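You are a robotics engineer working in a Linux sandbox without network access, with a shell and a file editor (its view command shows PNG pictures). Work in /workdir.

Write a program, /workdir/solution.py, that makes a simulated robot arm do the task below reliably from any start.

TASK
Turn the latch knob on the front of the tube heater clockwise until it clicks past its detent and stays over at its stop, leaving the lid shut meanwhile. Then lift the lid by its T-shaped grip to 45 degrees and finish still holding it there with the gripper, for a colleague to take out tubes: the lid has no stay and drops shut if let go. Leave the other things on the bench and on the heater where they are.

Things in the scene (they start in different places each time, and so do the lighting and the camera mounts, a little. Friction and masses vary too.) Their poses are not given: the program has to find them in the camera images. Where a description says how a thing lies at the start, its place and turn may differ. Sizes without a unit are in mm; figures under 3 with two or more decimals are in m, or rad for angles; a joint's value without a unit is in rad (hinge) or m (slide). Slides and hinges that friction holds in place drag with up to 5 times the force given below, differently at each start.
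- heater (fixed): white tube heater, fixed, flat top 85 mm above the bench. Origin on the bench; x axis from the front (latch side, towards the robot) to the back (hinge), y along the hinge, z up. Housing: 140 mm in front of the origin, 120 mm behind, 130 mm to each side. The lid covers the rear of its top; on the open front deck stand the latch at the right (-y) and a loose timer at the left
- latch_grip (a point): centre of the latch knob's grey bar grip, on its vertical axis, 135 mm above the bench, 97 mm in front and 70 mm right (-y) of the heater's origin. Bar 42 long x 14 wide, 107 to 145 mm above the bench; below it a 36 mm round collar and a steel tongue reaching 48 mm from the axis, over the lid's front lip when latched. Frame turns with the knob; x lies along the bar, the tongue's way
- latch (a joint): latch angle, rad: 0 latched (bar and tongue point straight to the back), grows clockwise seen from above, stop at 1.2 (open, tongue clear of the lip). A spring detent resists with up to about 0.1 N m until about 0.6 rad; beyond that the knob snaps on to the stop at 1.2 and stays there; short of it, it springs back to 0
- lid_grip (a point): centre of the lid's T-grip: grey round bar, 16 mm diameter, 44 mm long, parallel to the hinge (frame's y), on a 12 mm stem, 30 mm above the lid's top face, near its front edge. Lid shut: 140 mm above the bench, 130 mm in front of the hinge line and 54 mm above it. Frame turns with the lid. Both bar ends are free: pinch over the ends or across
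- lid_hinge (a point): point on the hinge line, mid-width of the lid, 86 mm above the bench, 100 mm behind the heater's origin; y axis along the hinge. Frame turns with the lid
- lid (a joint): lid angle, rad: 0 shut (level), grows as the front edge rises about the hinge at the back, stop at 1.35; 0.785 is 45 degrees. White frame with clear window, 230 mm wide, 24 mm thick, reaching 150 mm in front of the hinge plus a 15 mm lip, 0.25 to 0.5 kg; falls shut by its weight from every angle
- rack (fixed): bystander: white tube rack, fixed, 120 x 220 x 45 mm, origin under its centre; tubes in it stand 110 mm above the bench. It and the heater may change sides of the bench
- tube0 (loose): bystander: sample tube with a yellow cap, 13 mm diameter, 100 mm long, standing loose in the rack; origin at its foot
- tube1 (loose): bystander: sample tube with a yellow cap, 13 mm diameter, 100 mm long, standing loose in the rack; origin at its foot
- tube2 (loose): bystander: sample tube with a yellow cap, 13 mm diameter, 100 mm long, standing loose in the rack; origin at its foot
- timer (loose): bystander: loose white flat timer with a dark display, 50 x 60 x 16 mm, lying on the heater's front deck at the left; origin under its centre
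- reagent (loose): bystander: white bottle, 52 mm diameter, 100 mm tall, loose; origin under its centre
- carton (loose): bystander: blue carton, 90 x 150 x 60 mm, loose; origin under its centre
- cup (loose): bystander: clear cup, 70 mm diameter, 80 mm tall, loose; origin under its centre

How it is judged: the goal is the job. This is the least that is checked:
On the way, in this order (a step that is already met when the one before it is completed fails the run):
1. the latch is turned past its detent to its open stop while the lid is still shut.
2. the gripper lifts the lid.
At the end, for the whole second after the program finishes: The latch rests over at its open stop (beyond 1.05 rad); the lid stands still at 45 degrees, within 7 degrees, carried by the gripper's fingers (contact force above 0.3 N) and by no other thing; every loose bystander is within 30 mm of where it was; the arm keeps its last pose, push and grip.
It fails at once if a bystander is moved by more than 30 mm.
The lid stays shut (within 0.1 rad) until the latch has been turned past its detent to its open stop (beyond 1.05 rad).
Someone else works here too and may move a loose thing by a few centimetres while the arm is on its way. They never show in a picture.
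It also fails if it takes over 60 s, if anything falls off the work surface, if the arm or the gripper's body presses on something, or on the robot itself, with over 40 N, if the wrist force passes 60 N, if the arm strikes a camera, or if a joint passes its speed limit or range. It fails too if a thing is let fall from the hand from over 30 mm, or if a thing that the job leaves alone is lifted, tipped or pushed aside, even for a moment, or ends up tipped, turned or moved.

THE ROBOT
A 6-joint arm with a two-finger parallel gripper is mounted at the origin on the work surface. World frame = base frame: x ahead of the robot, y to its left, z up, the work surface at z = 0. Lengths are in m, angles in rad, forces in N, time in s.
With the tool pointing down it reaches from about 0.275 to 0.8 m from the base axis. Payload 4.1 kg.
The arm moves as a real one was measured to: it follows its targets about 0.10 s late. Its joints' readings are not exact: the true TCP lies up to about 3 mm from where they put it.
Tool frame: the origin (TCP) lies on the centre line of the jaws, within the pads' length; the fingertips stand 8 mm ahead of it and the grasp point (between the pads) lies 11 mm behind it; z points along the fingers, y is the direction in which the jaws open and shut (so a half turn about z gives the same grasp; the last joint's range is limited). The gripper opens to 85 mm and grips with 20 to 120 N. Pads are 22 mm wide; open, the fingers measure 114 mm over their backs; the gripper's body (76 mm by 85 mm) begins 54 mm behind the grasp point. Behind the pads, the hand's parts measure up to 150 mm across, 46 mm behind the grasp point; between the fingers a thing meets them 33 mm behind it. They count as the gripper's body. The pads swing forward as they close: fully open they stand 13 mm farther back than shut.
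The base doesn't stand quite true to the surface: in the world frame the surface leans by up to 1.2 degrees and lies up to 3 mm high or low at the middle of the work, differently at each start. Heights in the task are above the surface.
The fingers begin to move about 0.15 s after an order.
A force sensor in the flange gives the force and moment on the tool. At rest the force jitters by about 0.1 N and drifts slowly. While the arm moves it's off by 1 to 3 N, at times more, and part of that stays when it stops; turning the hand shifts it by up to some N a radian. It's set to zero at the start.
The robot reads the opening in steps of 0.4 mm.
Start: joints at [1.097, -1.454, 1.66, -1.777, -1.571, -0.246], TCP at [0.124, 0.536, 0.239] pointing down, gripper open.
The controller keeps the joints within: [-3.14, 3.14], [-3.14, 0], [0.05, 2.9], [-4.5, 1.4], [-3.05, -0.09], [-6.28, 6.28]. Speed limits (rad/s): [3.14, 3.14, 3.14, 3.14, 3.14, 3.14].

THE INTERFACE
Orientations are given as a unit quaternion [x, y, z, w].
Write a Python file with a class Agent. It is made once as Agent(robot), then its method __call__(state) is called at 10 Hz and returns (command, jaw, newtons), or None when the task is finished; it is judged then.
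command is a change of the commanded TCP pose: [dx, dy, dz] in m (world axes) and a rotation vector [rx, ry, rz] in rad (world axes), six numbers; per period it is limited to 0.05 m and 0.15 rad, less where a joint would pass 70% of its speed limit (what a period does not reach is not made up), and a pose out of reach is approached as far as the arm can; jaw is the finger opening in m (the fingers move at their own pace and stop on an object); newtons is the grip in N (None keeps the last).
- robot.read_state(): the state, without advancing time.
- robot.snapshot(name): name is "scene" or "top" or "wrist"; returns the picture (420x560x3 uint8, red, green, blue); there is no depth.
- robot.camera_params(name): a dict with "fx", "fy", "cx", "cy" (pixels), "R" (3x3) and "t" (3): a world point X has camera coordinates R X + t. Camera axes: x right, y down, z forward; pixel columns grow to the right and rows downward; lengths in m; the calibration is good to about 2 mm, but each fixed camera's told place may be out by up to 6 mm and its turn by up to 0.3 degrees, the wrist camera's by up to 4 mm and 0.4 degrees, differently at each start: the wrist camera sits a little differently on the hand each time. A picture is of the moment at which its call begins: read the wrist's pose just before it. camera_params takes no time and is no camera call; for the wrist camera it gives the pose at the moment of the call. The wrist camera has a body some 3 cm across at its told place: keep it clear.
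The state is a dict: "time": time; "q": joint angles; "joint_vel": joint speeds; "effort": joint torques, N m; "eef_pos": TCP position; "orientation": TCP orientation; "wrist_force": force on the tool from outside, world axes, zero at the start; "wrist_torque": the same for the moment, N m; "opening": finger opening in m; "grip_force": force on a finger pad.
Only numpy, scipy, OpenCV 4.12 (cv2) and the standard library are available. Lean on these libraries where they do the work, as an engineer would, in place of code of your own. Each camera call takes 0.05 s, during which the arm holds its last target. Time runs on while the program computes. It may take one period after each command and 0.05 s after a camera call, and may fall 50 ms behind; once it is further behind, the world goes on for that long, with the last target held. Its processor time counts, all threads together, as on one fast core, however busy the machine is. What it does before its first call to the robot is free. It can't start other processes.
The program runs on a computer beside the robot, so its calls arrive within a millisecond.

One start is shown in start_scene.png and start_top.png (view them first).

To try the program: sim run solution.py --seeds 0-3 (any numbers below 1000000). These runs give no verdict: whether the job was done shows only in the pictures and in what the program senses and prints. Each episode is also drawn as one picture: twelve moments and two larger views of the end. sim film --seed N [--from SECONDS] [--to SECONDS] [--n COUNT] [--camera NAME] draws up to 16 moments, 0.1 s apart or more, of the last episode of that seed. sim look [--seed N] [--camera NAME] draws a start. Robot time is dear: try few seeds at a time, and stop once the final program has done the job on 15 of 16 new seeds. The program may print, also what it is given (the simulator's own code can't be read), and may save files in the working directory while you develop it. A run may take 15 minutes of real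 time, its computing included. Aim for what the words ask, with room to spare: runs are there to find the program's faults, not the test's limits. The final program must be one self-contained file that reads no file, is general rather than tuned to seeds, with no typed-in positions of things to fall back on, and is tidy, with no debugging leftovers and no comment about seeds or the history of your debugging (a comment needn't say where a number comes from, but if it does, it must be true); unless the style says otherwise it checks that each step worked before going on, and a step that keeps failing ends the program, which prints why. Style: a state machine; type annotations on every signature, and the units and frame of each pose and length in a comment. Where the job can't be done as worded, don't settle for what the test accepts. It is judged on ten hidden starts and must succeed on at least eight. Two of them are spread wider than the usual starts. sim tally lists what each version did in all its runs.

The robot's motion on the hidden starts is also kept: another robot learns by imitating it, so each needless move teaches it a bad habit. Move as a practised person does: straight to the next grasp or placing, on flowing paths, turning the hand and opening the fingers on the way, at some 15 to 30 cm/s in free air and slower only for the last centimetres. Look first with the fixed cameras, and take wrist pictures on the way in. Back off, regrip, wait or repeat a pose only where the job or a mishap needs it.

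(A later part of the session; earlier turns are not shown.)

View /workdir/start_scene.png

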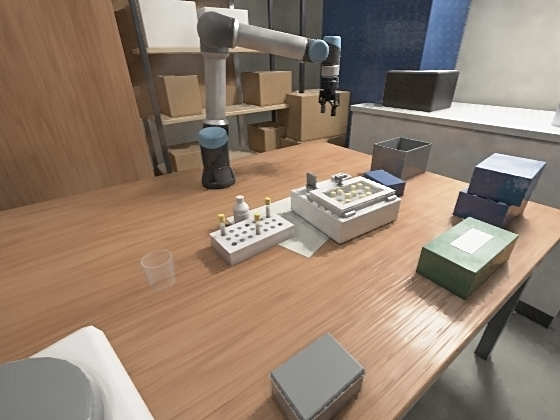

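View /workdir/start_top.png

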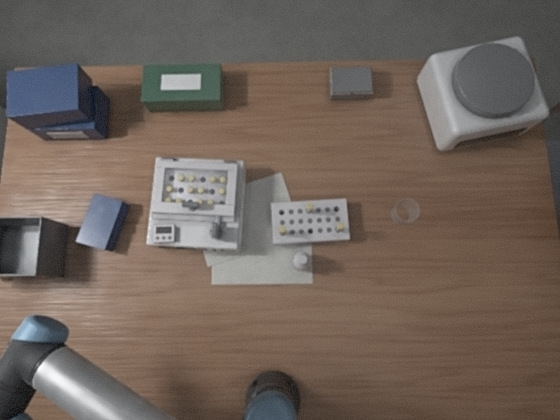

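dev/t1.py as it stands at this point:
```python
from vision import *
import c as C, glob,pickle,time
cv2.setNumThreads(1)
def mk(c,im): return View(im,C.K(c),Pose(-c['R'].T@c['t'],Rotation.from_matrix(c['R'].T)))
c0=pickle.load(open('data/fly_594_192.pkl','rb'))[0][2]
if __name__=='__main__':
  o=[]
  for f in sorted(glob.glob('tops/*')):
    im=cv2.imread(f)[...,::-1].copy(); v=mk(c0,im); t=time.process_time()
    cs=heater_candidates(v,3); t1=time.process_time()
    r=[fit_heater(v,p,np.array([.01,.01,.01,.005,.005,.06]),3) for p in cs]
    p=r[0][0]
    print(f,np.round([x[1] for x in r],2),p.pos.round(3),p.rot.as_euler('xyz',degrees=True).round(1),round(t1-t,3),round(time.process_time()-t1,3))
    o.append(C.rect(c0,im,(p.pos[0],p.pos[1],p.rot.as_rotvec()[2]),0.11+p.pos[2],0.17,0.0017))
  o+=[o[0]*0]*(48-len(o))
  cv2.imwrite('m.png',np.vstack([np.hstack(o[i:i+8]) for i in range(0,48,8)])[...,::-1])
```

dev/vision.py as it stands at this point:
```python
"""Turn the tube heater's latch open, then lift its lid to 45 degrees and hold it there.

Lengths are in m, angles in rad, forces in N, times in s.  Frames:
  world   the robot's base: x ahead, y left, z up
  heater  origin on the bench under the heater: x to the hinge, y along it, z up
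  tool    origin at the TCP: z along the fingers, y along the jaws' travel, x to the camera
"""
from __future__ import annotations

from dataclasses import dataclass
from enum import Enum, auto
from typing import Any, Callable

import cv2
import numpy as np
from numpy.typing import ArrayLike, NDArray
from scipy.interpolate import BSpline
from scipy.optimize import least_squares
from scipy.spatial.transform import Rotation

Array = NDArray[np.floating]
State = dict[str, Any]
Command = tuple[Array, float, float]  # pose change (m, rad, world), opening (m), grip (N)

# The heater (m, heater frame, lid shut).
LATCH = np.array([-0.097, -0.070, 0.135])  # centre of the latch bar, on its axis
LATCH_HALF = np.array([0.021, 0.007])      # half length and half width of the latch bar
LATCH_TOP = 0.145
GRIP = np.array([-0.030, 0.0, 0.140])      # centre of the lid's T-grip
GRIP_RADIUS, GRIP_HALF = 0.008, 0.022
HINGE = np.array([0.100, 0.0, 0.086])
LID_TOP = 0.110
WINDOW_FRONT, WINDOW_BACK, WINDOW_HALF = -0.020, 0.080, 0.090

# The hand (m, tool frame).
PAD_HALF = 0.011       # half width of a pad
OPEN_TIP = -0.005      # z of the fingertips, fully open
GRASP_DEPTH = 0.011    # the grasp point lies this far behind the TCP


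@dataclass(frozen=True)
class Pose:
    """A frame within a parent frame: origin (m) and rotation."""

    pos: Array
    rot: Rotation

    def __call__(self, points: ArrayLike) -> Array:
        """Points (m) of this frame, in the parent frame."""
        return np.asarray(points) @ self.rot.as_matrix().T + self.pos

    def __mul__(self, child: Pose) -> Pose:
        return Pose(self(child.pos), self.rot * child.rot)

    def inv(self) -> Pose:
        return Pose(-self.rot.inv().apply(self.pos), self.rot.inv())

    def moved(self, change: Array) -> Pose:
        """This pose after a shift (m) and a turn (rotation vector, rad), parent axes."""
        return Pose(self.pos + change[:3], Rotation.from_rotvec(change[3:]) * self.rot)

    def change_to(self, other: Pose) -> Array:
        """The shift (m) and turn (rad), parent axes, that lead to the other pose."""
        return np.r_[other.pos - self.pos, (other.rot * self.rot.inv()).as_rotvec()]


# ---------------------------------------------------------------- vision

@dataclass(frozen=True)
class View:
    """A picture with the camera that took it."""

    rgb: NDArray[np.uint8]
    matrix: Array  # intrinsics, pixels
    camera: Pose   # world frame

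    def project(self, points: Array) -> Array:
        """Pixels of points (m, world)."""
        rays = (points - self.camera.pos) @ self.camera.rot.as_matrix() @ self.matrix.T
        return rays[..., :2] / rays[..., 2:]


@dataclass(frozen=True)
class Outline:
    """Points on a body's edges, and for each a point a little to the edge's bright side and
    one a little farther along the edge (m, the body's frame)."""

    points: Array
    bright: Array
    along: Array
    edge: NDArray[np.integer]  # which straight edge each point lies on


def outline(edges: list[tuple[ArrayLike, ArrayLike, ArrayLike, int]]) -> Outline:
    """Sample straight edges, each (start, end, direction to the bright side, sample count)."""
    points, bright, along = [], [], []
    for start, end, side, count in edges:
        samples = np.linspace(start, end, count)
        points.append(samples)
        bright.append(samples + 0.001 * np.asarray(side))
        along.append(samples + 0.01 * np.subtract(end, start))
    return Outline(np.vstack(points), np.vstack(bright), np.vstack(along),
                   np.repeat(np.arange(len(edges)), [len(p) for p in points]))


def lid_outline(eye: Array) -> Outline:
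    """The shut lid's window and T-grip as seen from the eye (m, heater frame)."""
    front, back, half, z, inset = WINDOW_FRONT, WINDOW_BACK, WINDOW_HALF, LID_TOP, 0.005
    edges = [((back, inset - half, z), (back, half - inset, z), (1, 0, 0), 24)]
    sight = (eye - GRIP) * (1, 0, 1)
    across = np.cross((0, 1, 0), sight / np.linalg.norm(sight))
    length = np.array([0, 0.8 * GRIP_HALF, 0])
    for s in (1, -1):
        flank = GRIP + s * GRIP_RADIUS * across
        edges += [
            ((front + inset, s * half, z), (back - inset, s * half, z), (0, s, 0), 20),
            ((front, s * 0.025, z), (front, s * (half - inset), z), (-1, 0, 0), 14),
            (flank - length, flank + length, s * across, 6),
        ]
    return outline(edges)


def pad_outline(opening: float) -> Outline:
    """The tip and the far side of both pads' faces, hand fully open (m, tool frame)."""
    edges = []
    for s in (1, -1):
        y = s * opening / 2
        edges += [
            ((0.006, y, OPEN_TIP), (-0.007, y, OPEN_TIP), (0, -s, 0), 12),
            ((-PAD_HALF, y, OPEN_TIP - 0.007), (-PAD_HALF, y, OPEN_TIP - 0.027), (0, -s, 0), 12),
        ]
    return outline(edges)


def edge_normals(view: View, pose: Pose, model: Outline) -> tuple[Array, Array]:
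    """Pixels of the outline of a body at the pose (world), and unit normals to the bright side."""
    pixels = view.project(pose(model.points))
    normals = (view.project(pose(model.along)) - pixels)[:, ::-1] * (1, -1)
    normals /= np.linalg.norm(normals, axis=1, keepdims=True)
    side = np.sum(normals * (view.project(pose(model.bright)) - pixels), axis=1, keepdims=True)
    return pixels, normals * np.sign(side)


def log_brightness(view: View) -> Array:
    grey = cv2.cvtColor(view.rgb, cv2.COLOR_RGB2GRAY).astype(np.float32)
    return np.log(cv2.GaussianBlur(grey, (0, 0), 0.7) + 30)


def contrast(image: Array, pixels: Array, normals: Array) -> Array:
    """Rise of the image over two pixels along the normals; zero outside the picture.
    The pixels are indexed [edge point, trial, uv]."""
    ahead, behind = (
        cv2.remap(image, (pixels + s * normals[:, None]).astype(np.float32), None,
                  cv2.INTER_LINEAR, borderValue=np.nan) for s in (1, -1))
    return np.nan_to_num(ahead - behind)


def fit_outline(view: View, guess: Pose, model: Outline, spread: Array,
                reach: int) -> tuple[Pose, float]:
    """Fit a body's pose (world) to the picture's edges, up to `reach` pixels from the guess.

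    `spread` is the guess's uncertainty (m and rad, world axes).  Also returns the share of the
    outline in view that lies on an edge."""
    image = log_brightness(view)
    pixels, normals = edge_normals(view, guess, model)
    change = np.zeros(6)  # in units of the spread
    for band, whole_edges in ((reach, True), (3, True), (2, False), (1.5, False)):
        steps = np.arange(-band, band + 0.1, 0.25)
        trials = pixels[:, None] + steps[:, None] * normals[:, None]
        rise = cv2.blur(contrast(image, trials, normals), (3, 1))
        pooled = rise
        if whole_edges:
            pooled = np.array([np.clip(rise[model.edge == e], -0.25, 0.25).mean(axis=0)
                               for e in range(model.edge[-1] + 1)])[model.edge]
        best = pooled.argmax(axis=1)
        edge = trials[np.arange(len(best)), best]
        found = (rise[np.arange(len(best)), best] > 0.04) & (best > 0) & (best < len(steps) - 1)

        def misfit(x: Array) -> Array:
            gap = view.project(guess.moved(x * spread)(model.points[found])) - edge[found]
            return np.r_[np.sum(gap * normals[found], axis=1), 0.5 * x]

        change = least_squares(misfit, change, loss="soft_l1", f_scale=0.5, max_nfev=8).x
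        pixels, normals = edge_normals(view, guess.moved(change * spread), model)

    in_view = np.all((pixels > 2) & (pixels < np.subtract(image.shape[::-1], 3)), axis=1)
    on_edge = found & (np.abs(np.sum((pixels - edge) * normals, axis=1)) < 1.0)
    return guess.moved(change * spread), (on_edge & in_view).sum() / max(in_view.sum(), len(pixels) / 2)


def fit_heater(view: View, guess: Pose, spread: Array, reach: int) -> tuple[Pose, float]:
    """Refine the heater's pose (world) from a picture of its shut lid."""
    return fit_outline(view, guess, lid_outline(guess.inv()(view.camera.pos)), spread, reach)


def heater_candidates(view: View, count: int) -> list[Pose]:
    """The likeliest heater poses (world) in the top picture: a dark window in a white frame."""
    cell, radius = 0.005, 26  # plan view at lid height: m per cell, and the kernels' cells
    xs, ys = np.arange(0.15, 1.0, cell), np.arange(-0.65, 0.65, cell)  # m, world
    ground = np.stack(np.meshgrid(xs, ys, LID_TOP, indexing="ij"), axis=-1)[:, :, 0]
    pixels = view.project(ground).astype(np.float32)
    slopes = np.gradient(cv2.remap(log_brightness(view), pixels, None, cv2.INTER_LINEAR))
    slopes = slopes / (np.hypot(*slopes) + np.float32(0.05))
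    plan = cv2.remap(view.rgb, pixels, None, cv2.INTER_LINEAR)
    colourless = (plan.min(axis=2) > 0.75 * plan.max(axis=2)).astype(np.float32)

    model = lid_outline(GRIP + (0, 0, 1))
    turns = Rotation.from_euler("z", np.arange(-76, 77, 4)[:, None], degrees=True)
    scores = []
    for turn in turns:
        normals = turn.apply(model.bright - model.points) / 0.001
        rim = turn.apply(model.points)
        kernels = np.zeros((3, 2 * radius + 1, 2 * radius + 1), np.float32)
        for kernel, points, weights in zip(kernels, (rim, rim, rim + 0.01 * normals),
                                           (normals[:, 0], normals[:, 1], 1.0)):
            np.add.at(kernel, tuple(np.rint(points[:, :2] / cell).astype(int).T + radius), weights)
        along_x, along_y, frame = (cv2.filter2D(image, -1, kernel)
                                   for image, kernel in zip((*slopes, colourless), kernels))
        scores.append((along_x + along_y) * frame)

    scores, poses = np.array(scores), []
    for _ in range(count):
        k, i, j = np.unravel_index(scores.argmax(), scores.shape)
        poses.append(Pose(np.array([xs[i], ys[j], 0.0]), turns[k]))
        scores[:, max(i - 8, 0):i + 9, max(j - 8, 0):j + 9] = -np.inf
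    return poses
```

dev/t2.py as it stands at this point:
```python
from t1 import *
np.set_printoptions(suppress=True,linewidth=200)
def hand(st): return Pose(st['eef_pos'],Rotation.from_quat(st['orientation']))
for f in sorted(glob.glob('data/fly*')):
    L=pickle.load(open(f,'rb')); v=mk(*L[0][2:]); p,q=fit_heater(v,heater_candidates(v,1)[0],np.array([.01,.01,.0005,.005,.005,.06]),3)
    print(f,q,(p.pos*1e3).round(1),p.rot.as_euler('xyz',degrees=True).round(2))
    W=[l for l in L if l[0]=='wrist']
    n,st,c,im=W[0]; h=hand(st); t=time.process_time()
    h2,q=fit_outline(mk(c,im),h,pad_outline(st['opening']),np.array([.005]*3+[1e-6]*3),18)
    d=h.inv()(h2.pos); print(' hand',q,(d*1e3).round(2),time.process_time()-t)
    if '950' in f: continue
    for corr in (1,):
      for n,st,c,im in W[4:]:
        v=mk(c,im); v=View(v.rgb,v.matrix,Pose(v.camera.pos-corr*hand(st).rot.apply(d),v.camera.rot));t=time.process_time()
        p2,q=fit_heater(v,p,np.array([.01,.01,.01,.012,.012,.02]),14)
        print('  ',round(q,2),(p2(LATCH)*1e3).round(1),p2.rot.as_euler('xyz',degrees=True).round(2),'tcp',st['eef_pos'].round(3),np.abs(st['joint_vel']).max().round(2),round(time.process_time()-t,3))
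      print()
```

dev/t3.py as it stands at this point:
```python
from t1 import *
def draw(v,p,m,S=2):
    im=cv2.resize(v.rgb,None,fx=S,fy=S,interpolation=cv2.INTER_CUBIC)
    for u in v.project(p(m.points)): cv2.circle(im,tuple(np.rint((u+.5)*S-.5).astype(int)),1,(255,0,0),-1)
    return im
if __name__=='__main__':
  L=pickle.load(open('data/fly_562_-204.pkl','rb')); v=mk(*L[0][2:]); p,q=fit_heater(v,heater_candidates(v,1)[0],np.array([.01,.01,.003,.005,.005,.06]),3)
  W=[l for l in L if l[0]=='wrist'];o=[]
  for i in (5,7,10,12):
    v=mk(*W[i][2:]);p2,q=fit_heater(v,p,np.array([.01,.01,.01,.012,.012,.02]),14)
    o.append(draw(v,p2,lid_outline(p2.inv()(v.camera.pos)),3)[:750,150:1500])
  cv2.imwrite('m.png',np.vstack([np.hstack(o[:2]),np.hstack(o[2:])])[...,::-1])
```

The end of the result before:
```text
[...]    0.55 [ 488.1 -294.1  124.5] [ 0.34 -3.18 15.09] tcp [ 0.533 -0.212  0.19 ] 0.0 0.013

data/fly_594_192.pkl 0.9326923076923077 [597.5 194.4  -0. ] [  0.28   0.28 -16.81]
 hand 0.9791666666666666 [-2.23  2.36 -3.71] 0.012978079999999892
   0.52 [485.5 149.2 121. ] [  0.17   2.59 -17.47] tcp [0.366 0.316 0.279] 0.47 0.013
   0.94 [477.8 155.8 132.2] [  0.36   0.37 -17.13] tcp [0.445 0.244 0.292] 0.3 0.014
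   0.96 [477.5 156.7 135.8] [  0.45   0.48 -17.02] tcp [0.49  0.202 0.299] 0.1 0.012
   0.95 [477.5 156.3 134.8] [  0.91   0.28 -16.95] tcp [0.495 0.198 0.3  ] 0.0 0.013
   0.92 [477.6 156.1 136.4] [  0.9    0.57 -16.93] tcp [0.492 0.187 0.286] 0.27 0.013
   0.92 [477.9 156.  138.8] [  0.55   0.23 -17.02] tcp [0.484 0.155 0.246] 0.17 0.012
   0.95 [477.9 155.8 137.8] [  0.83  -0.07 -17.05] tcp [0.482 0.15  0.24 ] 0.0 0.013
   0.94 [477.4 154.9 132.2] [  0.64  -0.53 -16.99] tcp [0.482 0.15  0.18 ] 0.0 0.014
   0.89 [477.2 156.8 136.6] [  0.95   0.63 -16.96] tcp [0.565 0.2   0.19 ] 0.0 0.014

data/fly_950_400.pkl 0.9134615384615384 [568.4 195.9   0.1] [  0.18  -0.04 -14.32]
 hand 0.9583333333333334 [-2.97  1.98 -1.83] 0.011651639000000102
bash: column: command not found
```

```bash
cd /workdir; python3 - <<'E'
s=open('dev/vision.py').read()
s=s.replace("return np.r_[np.sum(gap * normals[found], axis=1), 0.5 * x]","gap = np.sum(gap * normals[found], axis=1)\n            return np.r_[0.5 * gap / (1 + gap ** 2) ** 0.25, x]  # outliers count linearly")
s=s.replace('loss="soft_l1", f_scale=0.5, max_nfev=8','method="lm", xtol=1e-3, ftol=1e-3')
open('dev/vision.py','w').write(s)
E
sed -i 's/\[.01,.01,.0005,.005,.005/[.01,.01,.001,.002,.002/' dev/t2.py dev/t3.py; sed -i 's/\[.01,.01,.003,.005,.005/[.01,.01,.001,.002,.002/; s/(5,7,10,12)/(4,9,11,12)/' dev/t3.py; OMP_NUM_THREADS=1 python3 dev/t2.py; python3 dev/t3.py
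```

View /workdir/m.png

```text
data/fly_562_-204.pkl 0.8846153846153846 [ 561.3 -202.1   -0.1] [ 0.    0.   15.61]
 hand 0.9375 [-1.56 -1.38 -2.96] 0.008685437000000018
   0.65 [ 488.8 -301.7  139.3] [ 0.09 -0.03 15.49] tcp [0.353 0.026 0.279] 0.93 0.008
   0.89 [ 492.2 -305.   131.4] [ 0.09  0.18 15.16] tcp [ 0.426 -0.141  0.292] 0.51 0.009
   0.92 [ 492.8 -304.   130.7] [ 0.13  0.04 15.13] tcp [ 0.469 -0.238  0.299] 0.22 0.009
   0.93 [ 492.9 -304.   130.7] [ 0.14 -0.04 15.11] tcp [ 0.473 -0.248  0.3  ] 0.0 0.009
   0.94 [ 492.8 -304.   130.8] [ 0.23  0.26 15.09] tcp [ 0.477 -0.26   0.286] 0.18 0.01
   0.89 [ 493.3 -303.9  133. ] [ 0.09  0.26 15.12] tcp [ 0.485 -0.292  0.246] 0.12 0.009
   0.91 [ 493.2 -303.8  133.3] [ 0.1   0.21 15.05] tcp [ 0.486 -0.297  0.24 ] 0.0 0.009
   0.76 [ 491.7 -298.1  126.2] [-0.03  0.14 15.05] tcp [ 0.486 -0.297  0.18 ] 0.0 0.011
   0.88 [ 492.6 -303.7  132.3] [ 0.25  0.08 15.15] tcp [ 0.533 -0.212  0.19 ] 0.0 0.009

data/fly_594_192.pkl 0.9326923076923077 [598.  193.9  -0. ] [  0.     0.   -17.02]
 hand 0.9791666666666666 [-2.24  2.38 -3.72] 0.009409377000000108
   0.37 [479.5 160.6 132.4] [  0.15   0.13 -17.77] tcp [0.366 0.316 0.279] 0.47 0.009
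   0.95 [477.8 156.2 131.9] [  0.03   0.03 -17.17] tcp [0.445 0.244 0.292] 0.3 0.008
   0.97 [477.4 157.2 135.2] [  0.11   0.1  -17.08] tcp [0.49  0.202 0.299] 0.1 0.009
   0.96 [477.5 157.2 135.3] [  0.17   0.05 -17.04] tcp [0.495 0.198 0.3  ] 0.0 0.009
   0.93 [477.5 157.1 136.1] [  0.22   0.07 -17.03] tcp [0.492 0.187 0.286] 0.27 0.009
   0.95 [478.  156.3 139.5] [  0.07   0.01 -17.01] tcp [0.484 0.155 0.246] 0.17 0.009
   0.95 [478.1 156.1 139.7] [  0.08  -0.04 -17.01] tcp [0.482 0.15  0.24 ] 0.0 0.009
   0.94 [477.6 155.3 134.3] [  0.03  -0.23 -16.98] tcp [0.482 0.15  0.18 ] 0.0 0.009
   0.88 [477.2 157.5 136.4] [  0.27   0.13 -16.93] tcp [0.565 0.2   0.19 ] 0.0 0.01

data/fly_950_400.pkl 0.9038461538461539 [568.3 195.6   0. ] [  0.    -0.   -14.45]
 hand 0.9583333333333334 [-2.96  1.97 -1.83] 0.00836301599999989
```

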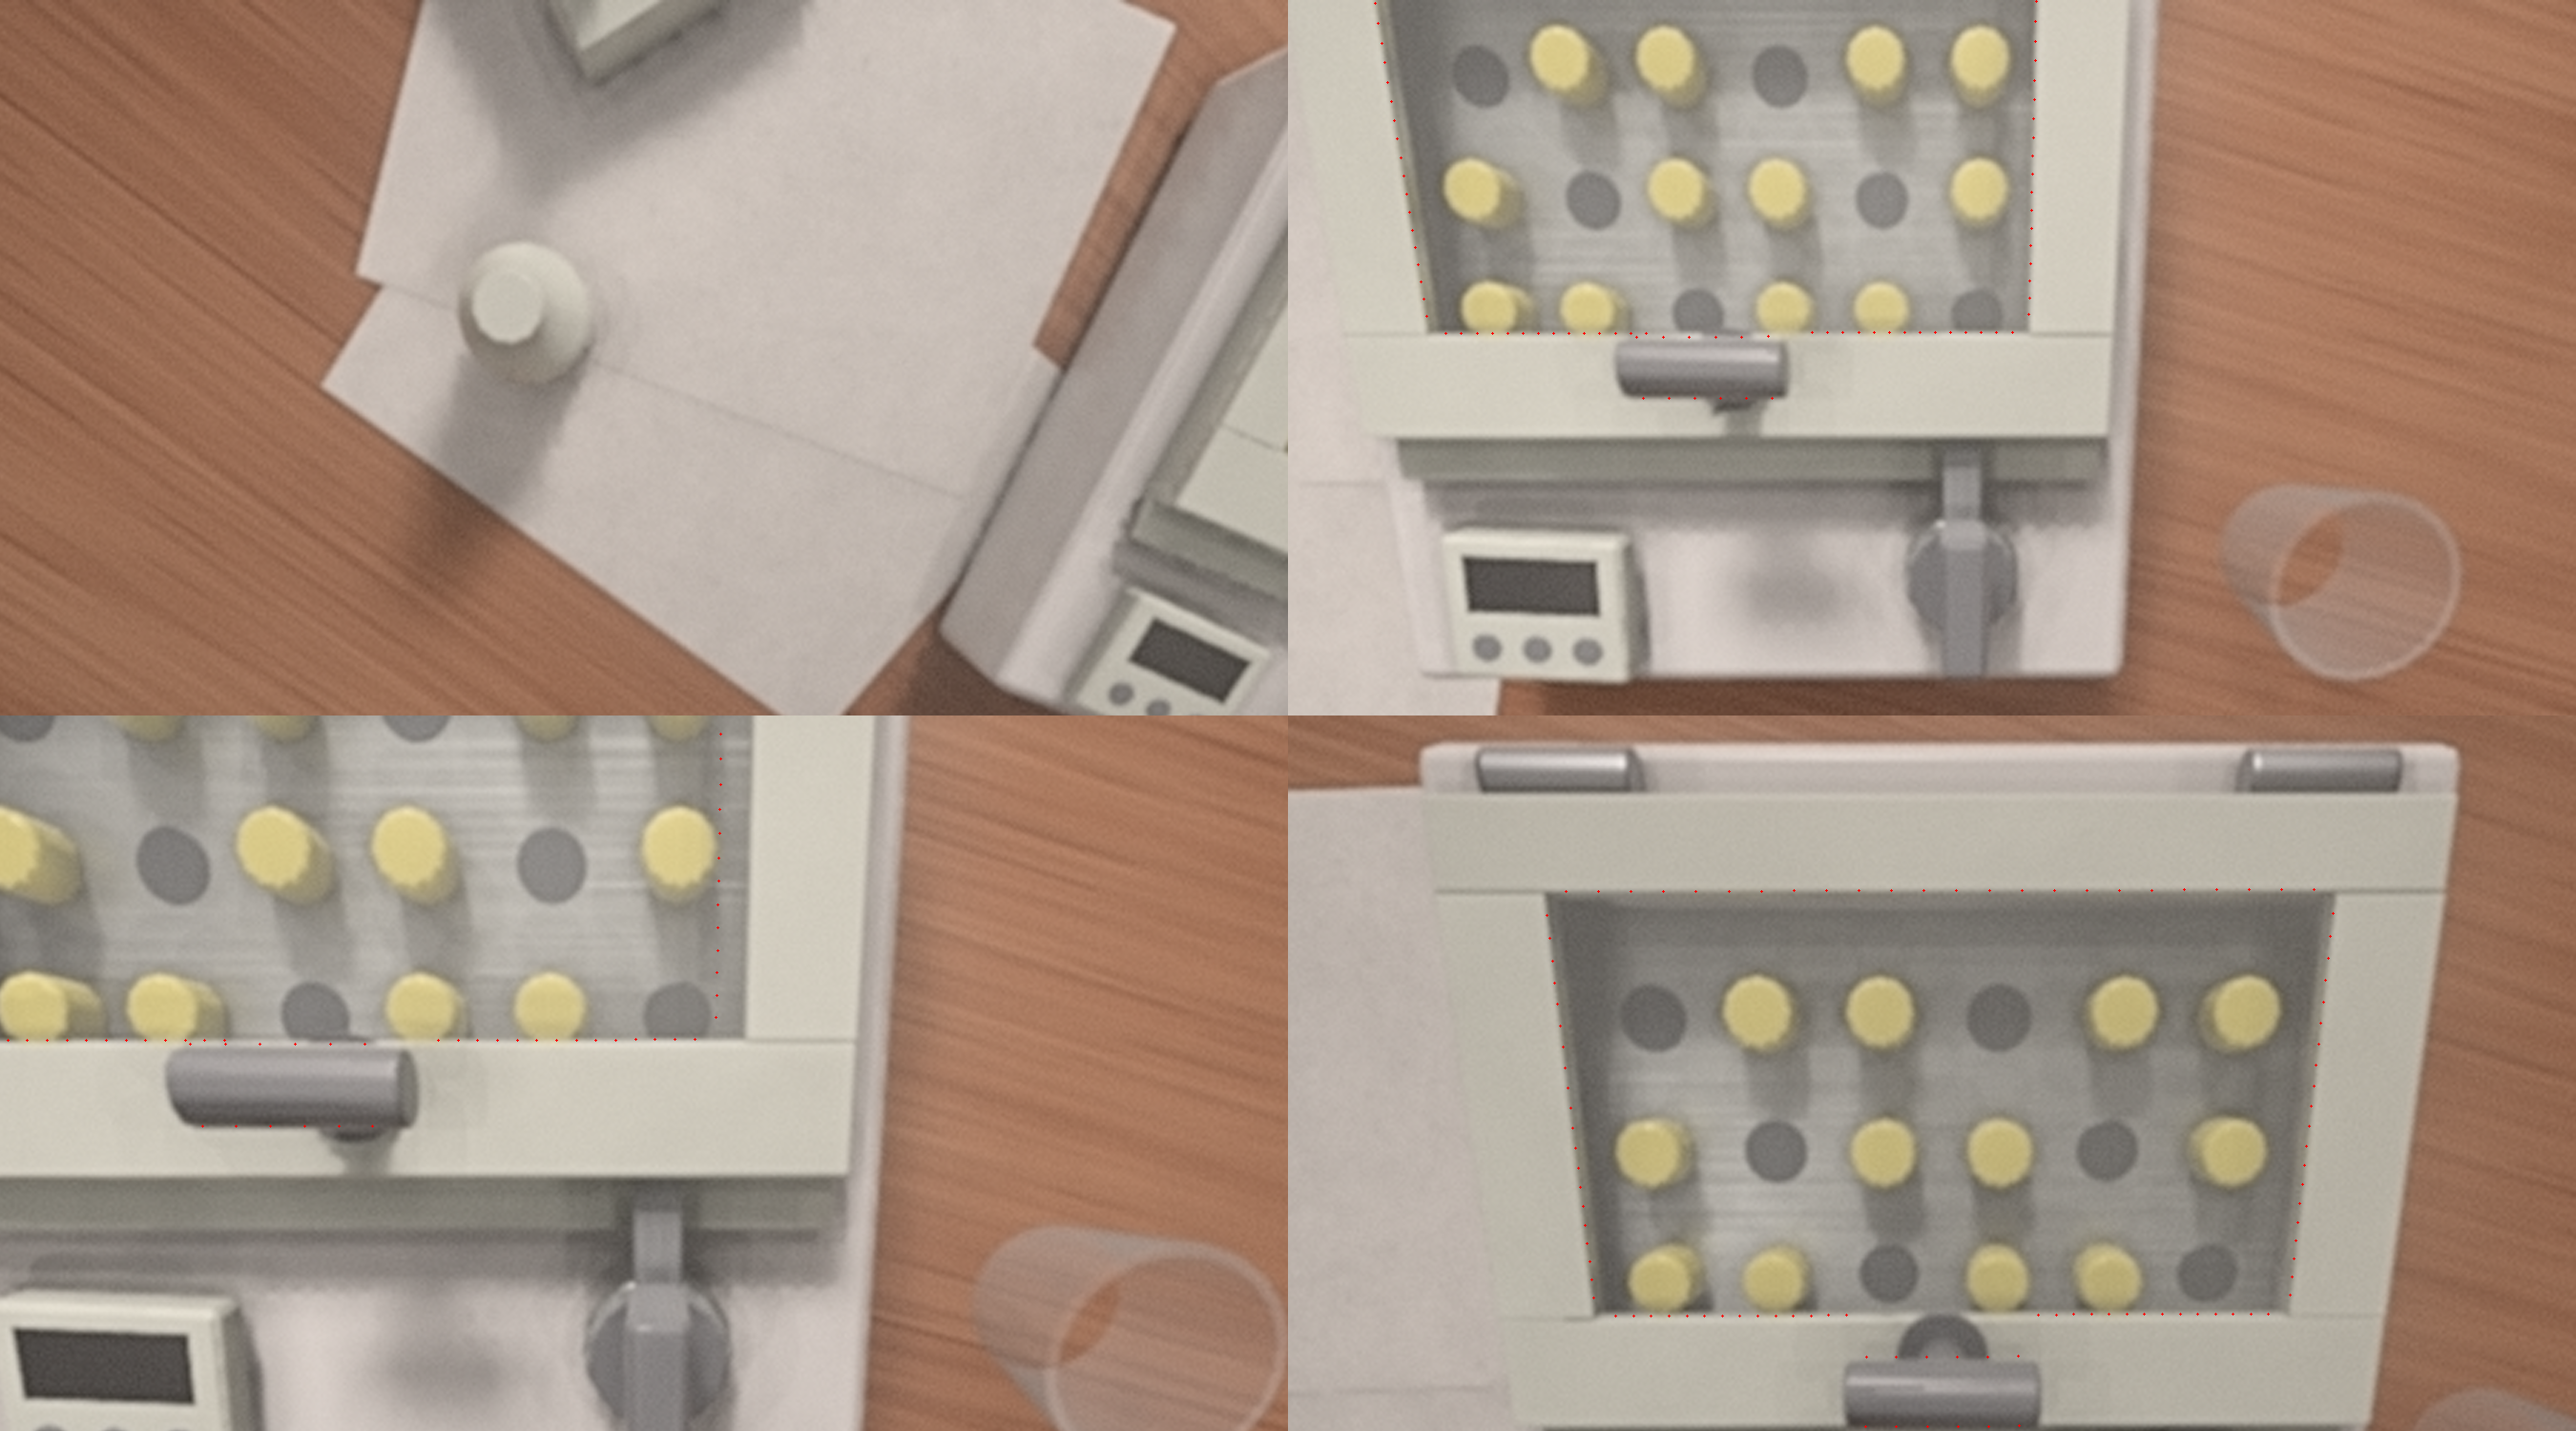

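```bash
cd /workdir; cat > dev/calbody.py <<'E'

import pickle
np.set_printoptions(suppress=True,linewidth=200,precision=2)
class Agent:
    def __init__(s, robot):
        s.r=robot; s.g=s.run(); s.log=[]
    def __call__(s, st):
        s.st=st
        return next(s.g,None)
    def snap(s,n):
        st=s.r.read_state(); c=s.r.camera_params(n); im=s.r.snapshot(n); s.log.append((n,st,c,im))
        return View(im,np.array([[c['fx'],0,c['cx']],[0,c['fy'],c['cy']],[0,0,1]]),Pose(-c['R'].T@c['t'],Rotation.from_matrix(c['R'].T)))
    def hand(s): return Pose(s.st['eef_pos'],Rotation.from_quat(s.st['orientation']))
    def go(s,P,T,jaw):
        P0=s.P; d=P0.change_to(P); n=int(T*10)
        for i in range(1,n+1):
            u=i/n; u=u*u*(3-2*u); Pn=P0.moved(d*u); c=s.P.change_to(Pn); s.P=Pn
            yield c,jaw,None
        for i in range(3): yield np.zeros(6),jaw,None
    def run(s):
        s.P=s.hand(); v=s.snap('top'); w=s.snap('wrist')
        H,q=fit_heater(v,heater_candidates(v,1)[0],np.array([.01,.01,.001,.002,.002,.06]),3)
        assert q>0.75
        h2,q=fit_outline(w,s.P,pad_outline(s.st['opening']),np.array([.005]*3+[1e-6]*3),18)
        d=s.P.inv()(h2.pos); print('pad',q,d*1e3)
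        T=lambda p,a: H*Pose(np.array(p),Rotation.from_euler('xz',[np.pi,a]))
        A=[];B=[];Hs=[]
        for a,t in ((np.pi/2,3.5),(0,2),(-np.pi/2,2),(-np.pi,2)):
            yield from s.go(T([0.03,0,0.24],a),t,0.085)
            v=s.snap('wrist'); H2,q=fit_heater(v,H,np.array([.01,.01,.01,.012,.012,.02]),22)
            c=H2([0.03,0,0.11]); print(a,q,c*1e3,H2.rot.as_euler('xyz',degrees=True)); Hs.append(c)
            A.append(np.c_[np.eye(2),s.hand().rot.as_matrix()[:2,:2]]);B.append(c[:2])
        x,r=np.linalg.lstsq(np.vstack(A),np.hstack(B))[:2]; print('offset xy',x[2:]*1e3,r**.5*1e3)
        yield from s.go(T([-0.035,0.065,0.135],-np.pi),1.5,0.0)
        for i in range(5): yield np.zeros(6),0,None
        f0=s.st['wrist_force']
        for i in range(50):
            yield np.array([0,0,-0.0005,0,0,0]),0,None
            f=s.st['wrist_force']-f0
            if f[2]>1.5: print('touch lid z',(s.st['eef_pos'][2]-0.008)*1e3,f)
            if f[2]>6: break
        yield np.array([0,0,0.005,0,0,0]),0,None
        pickle.dump(s.log,open('/workdir/data/cal_%.0f.pkl'%(H.pos[0]*1000),'wb'))
E
cat dev/vision.py dev/calbody.py > dev/cal.py; sim run dev/cal.py --seeds 0-2
```

```text
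seed 0: ran (17.35 s, 0.35 s of it while the program computed)
  peaks (forces smoothed over 0.04 s; joint_speed as a share of its limit): {'wrist_N': 12.21, 'joint_speed': 0.37}
  printed:
    pad 0.9791666666666666 [-2.24  2.35 -3.68]
    1.5707963267948966 0.875 [620.22 182.1  113.44] [  0.73  -0.09 -16.97]
    0 0.8846153846153846 [616.08 186.52 115.  ] [  0.15   0.36 -16.79]
    -1.5707963267948966 0.9423076923076923 [619.44 190.21 116.14] [  0.66  -0.05 -17.01]
    -3.141592653589793 0.9230769230769231 [624.57 187.09 113.56] [  0.03  -0.22 -17.05]
    offset xy [-3.87  1.54] [0.84]
    touch lid z 116.71526664194995 [-2.87  0.11  5.62]
    touch lid z 116.59020286130739 [-5.49 -0.35 10.63]
seed 1: ran (18.43 s, 0.33 s of it while the program computed)
  peaks (forces smoothed over 0.04 s; joint_speed as a share of its limit): {'wrist_N': 11.43, 'joint_speed': 0.37}
  printed:
    pad 0.9583333333333334 [-1.58 -1.38 -2.98]
    1.5707963267948966 0.9423076923076923 [ 597.04 -205.82  109.39] [-0.12  0.03 15.1 ]
    0 0.875 [ 594.48 -201.41  108.48] [ 0.08 -0.31 15.26]
    -1.5707963267948966 0.9423076923076923 [ 598.75 -198.85  109.67] [ 0.3   0.14 15.12]
    -3.141592653589793 0.8942307692307693 [ 601.36 -203.45  109.76] [ 0.18  0.24 15.18]
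    offset xy [-3.08 -1.84] [0.2]
    touch lid z 110.85976356491034 [-0.85  0.97  2.25]
    touch lid z 110.66622551116359 [-4.92  2.4  10.74]
seed 2: ran (17.74 s, 0.34 s of it while the program computed)
  peaks (forces smoothed over 0.04 s; joint_speed as a share of its limit): {'wrist_N': 8.27, 'joint_speed': 0.37}
  printed:
    pad 0.9583333333333334 [-2.96  1.98 -1.85]
    1.5707963267948966 0.7788461538461539 [590.89 184.04 108.55] [  0.58   0.   -14.52]
    0 0.8846153846153846 [585.2  188.64 110.43] [  0.23  -0.05 -14.44]
    -1.5707963267948966 0.8461538461538461 [589.37 193.54 112.72] [  0.3    0.02 -14.4 ]
    -3.141592653589793 0.8942307692307693 [595.37 190.71 109.16] [  0.12  -0.18 -14.76]
    offset xy [-4.54  2.1 ] [1.]
    touch lid z 114.52030477198483 [-0.02  0.06  1.95]
    touch lid z 114.3347165641333 [-3.65 -0.93  8.05]
seed 0 drawn, picture: /workdir/pics/film_8_0.png
seed 1 drawn, picture: /workdir/pics/film_8_1.png
seed 2 drawn, picture: /workdir/pics/film_8_2.png
3 run
```

```bash
cd /workdir; cat > dev/t4.py <<'E'
from t1 import *
import vision
from t3 import draw
np.set_printoptions(suppress=True,linewidth=200,precision=2)
def hand(st): return Pose(st['eef_pos'],Rotation.from_quat(st['orientation']))
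truth={'598':(-3.87,1.54,2.3),'561':(-3.08,-1.84,1.6),'568':(-4.54,2.1,4.3)}
for tip,half,dy in [(-.005,.011,0),(-.0105,.011,0),(-.0105,.0095,0),(-.005,.011,.0015),(-.007,.011,.001),(-.008,.011,.0007)]:
  vision.OPEN_TIP=tip;vision.PAD_HALF=half; print(tip,half,dy);o=[]
  for f in sorted(glob.glob('data/cal*')):
    n,st,c,im=pickle.load(open(f,'rb'))[1]; h=hand(st);m=pad_outline(st['opening']+2*dy)
    h2,q=fit_outline(mk(c,im),h,m,np.array([.005]*3+[1e-6]*3),18)
    print('   ',q,h.inv()(h2.pos)*1e3-truth[f[9:12]])
    o.append(draw(mk(c,im),h2,m,4)[1000:1480,400:1800])
  if dy==.001:cv2.imwrite('m.png',np.vstack(o)[...,::-1])
E
python3 dev/t4.py
```

View /workdir/m.png

```text
-0.005 0.011 0
    0.9583333333333334 [ 1.52  0.46 -4.56]
    0.9583333333333334 [ 1.59 -0.14 -6.15]
    0.9791666666666666 [ 1.61  0.81 -6.  ]
-0.0105 0.011 0
    0.9583333333333334 [1.52 0.48 0.85]
    0.9375 [ 1.61 -0.14 -0.76]
    0.9791666666666666 [ 1.58  0.81 -0.57]
-0.0105 0.0095 0
    0.9583333333333334 [0.04 0.48 0.8 ]
    0.9375 [ 0.1  -0.15 -0.84]
    0.9791666666666666 [ 0.11  0.81 -0.62]
-0.005 0.011 0.0015
    0.9583333333333334 [-1.46  0.11 -0.16]
    0.9583333333333334 [-1.43 -0.36 -1.76]
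    0.9791666666666666 [-1.31  0.61 -1.61]
-0.007 0.011 0.001
    0.9583333333333334 [-0.46  0.23  0.33]
    0.9583333333333334 [-0.39 -0.28 -1.26]
    0.9791666666666666 [-0.33  0.68 -1.06]
-0.008 0.011 0.0007
    0.9583333333333334 [0.12 0.29 0.45]
    0.9583333333333334 [ 0.19 -0.23 -1.18]
    0.9791666666666666 [ 0.24  0.72 -0.98]
```

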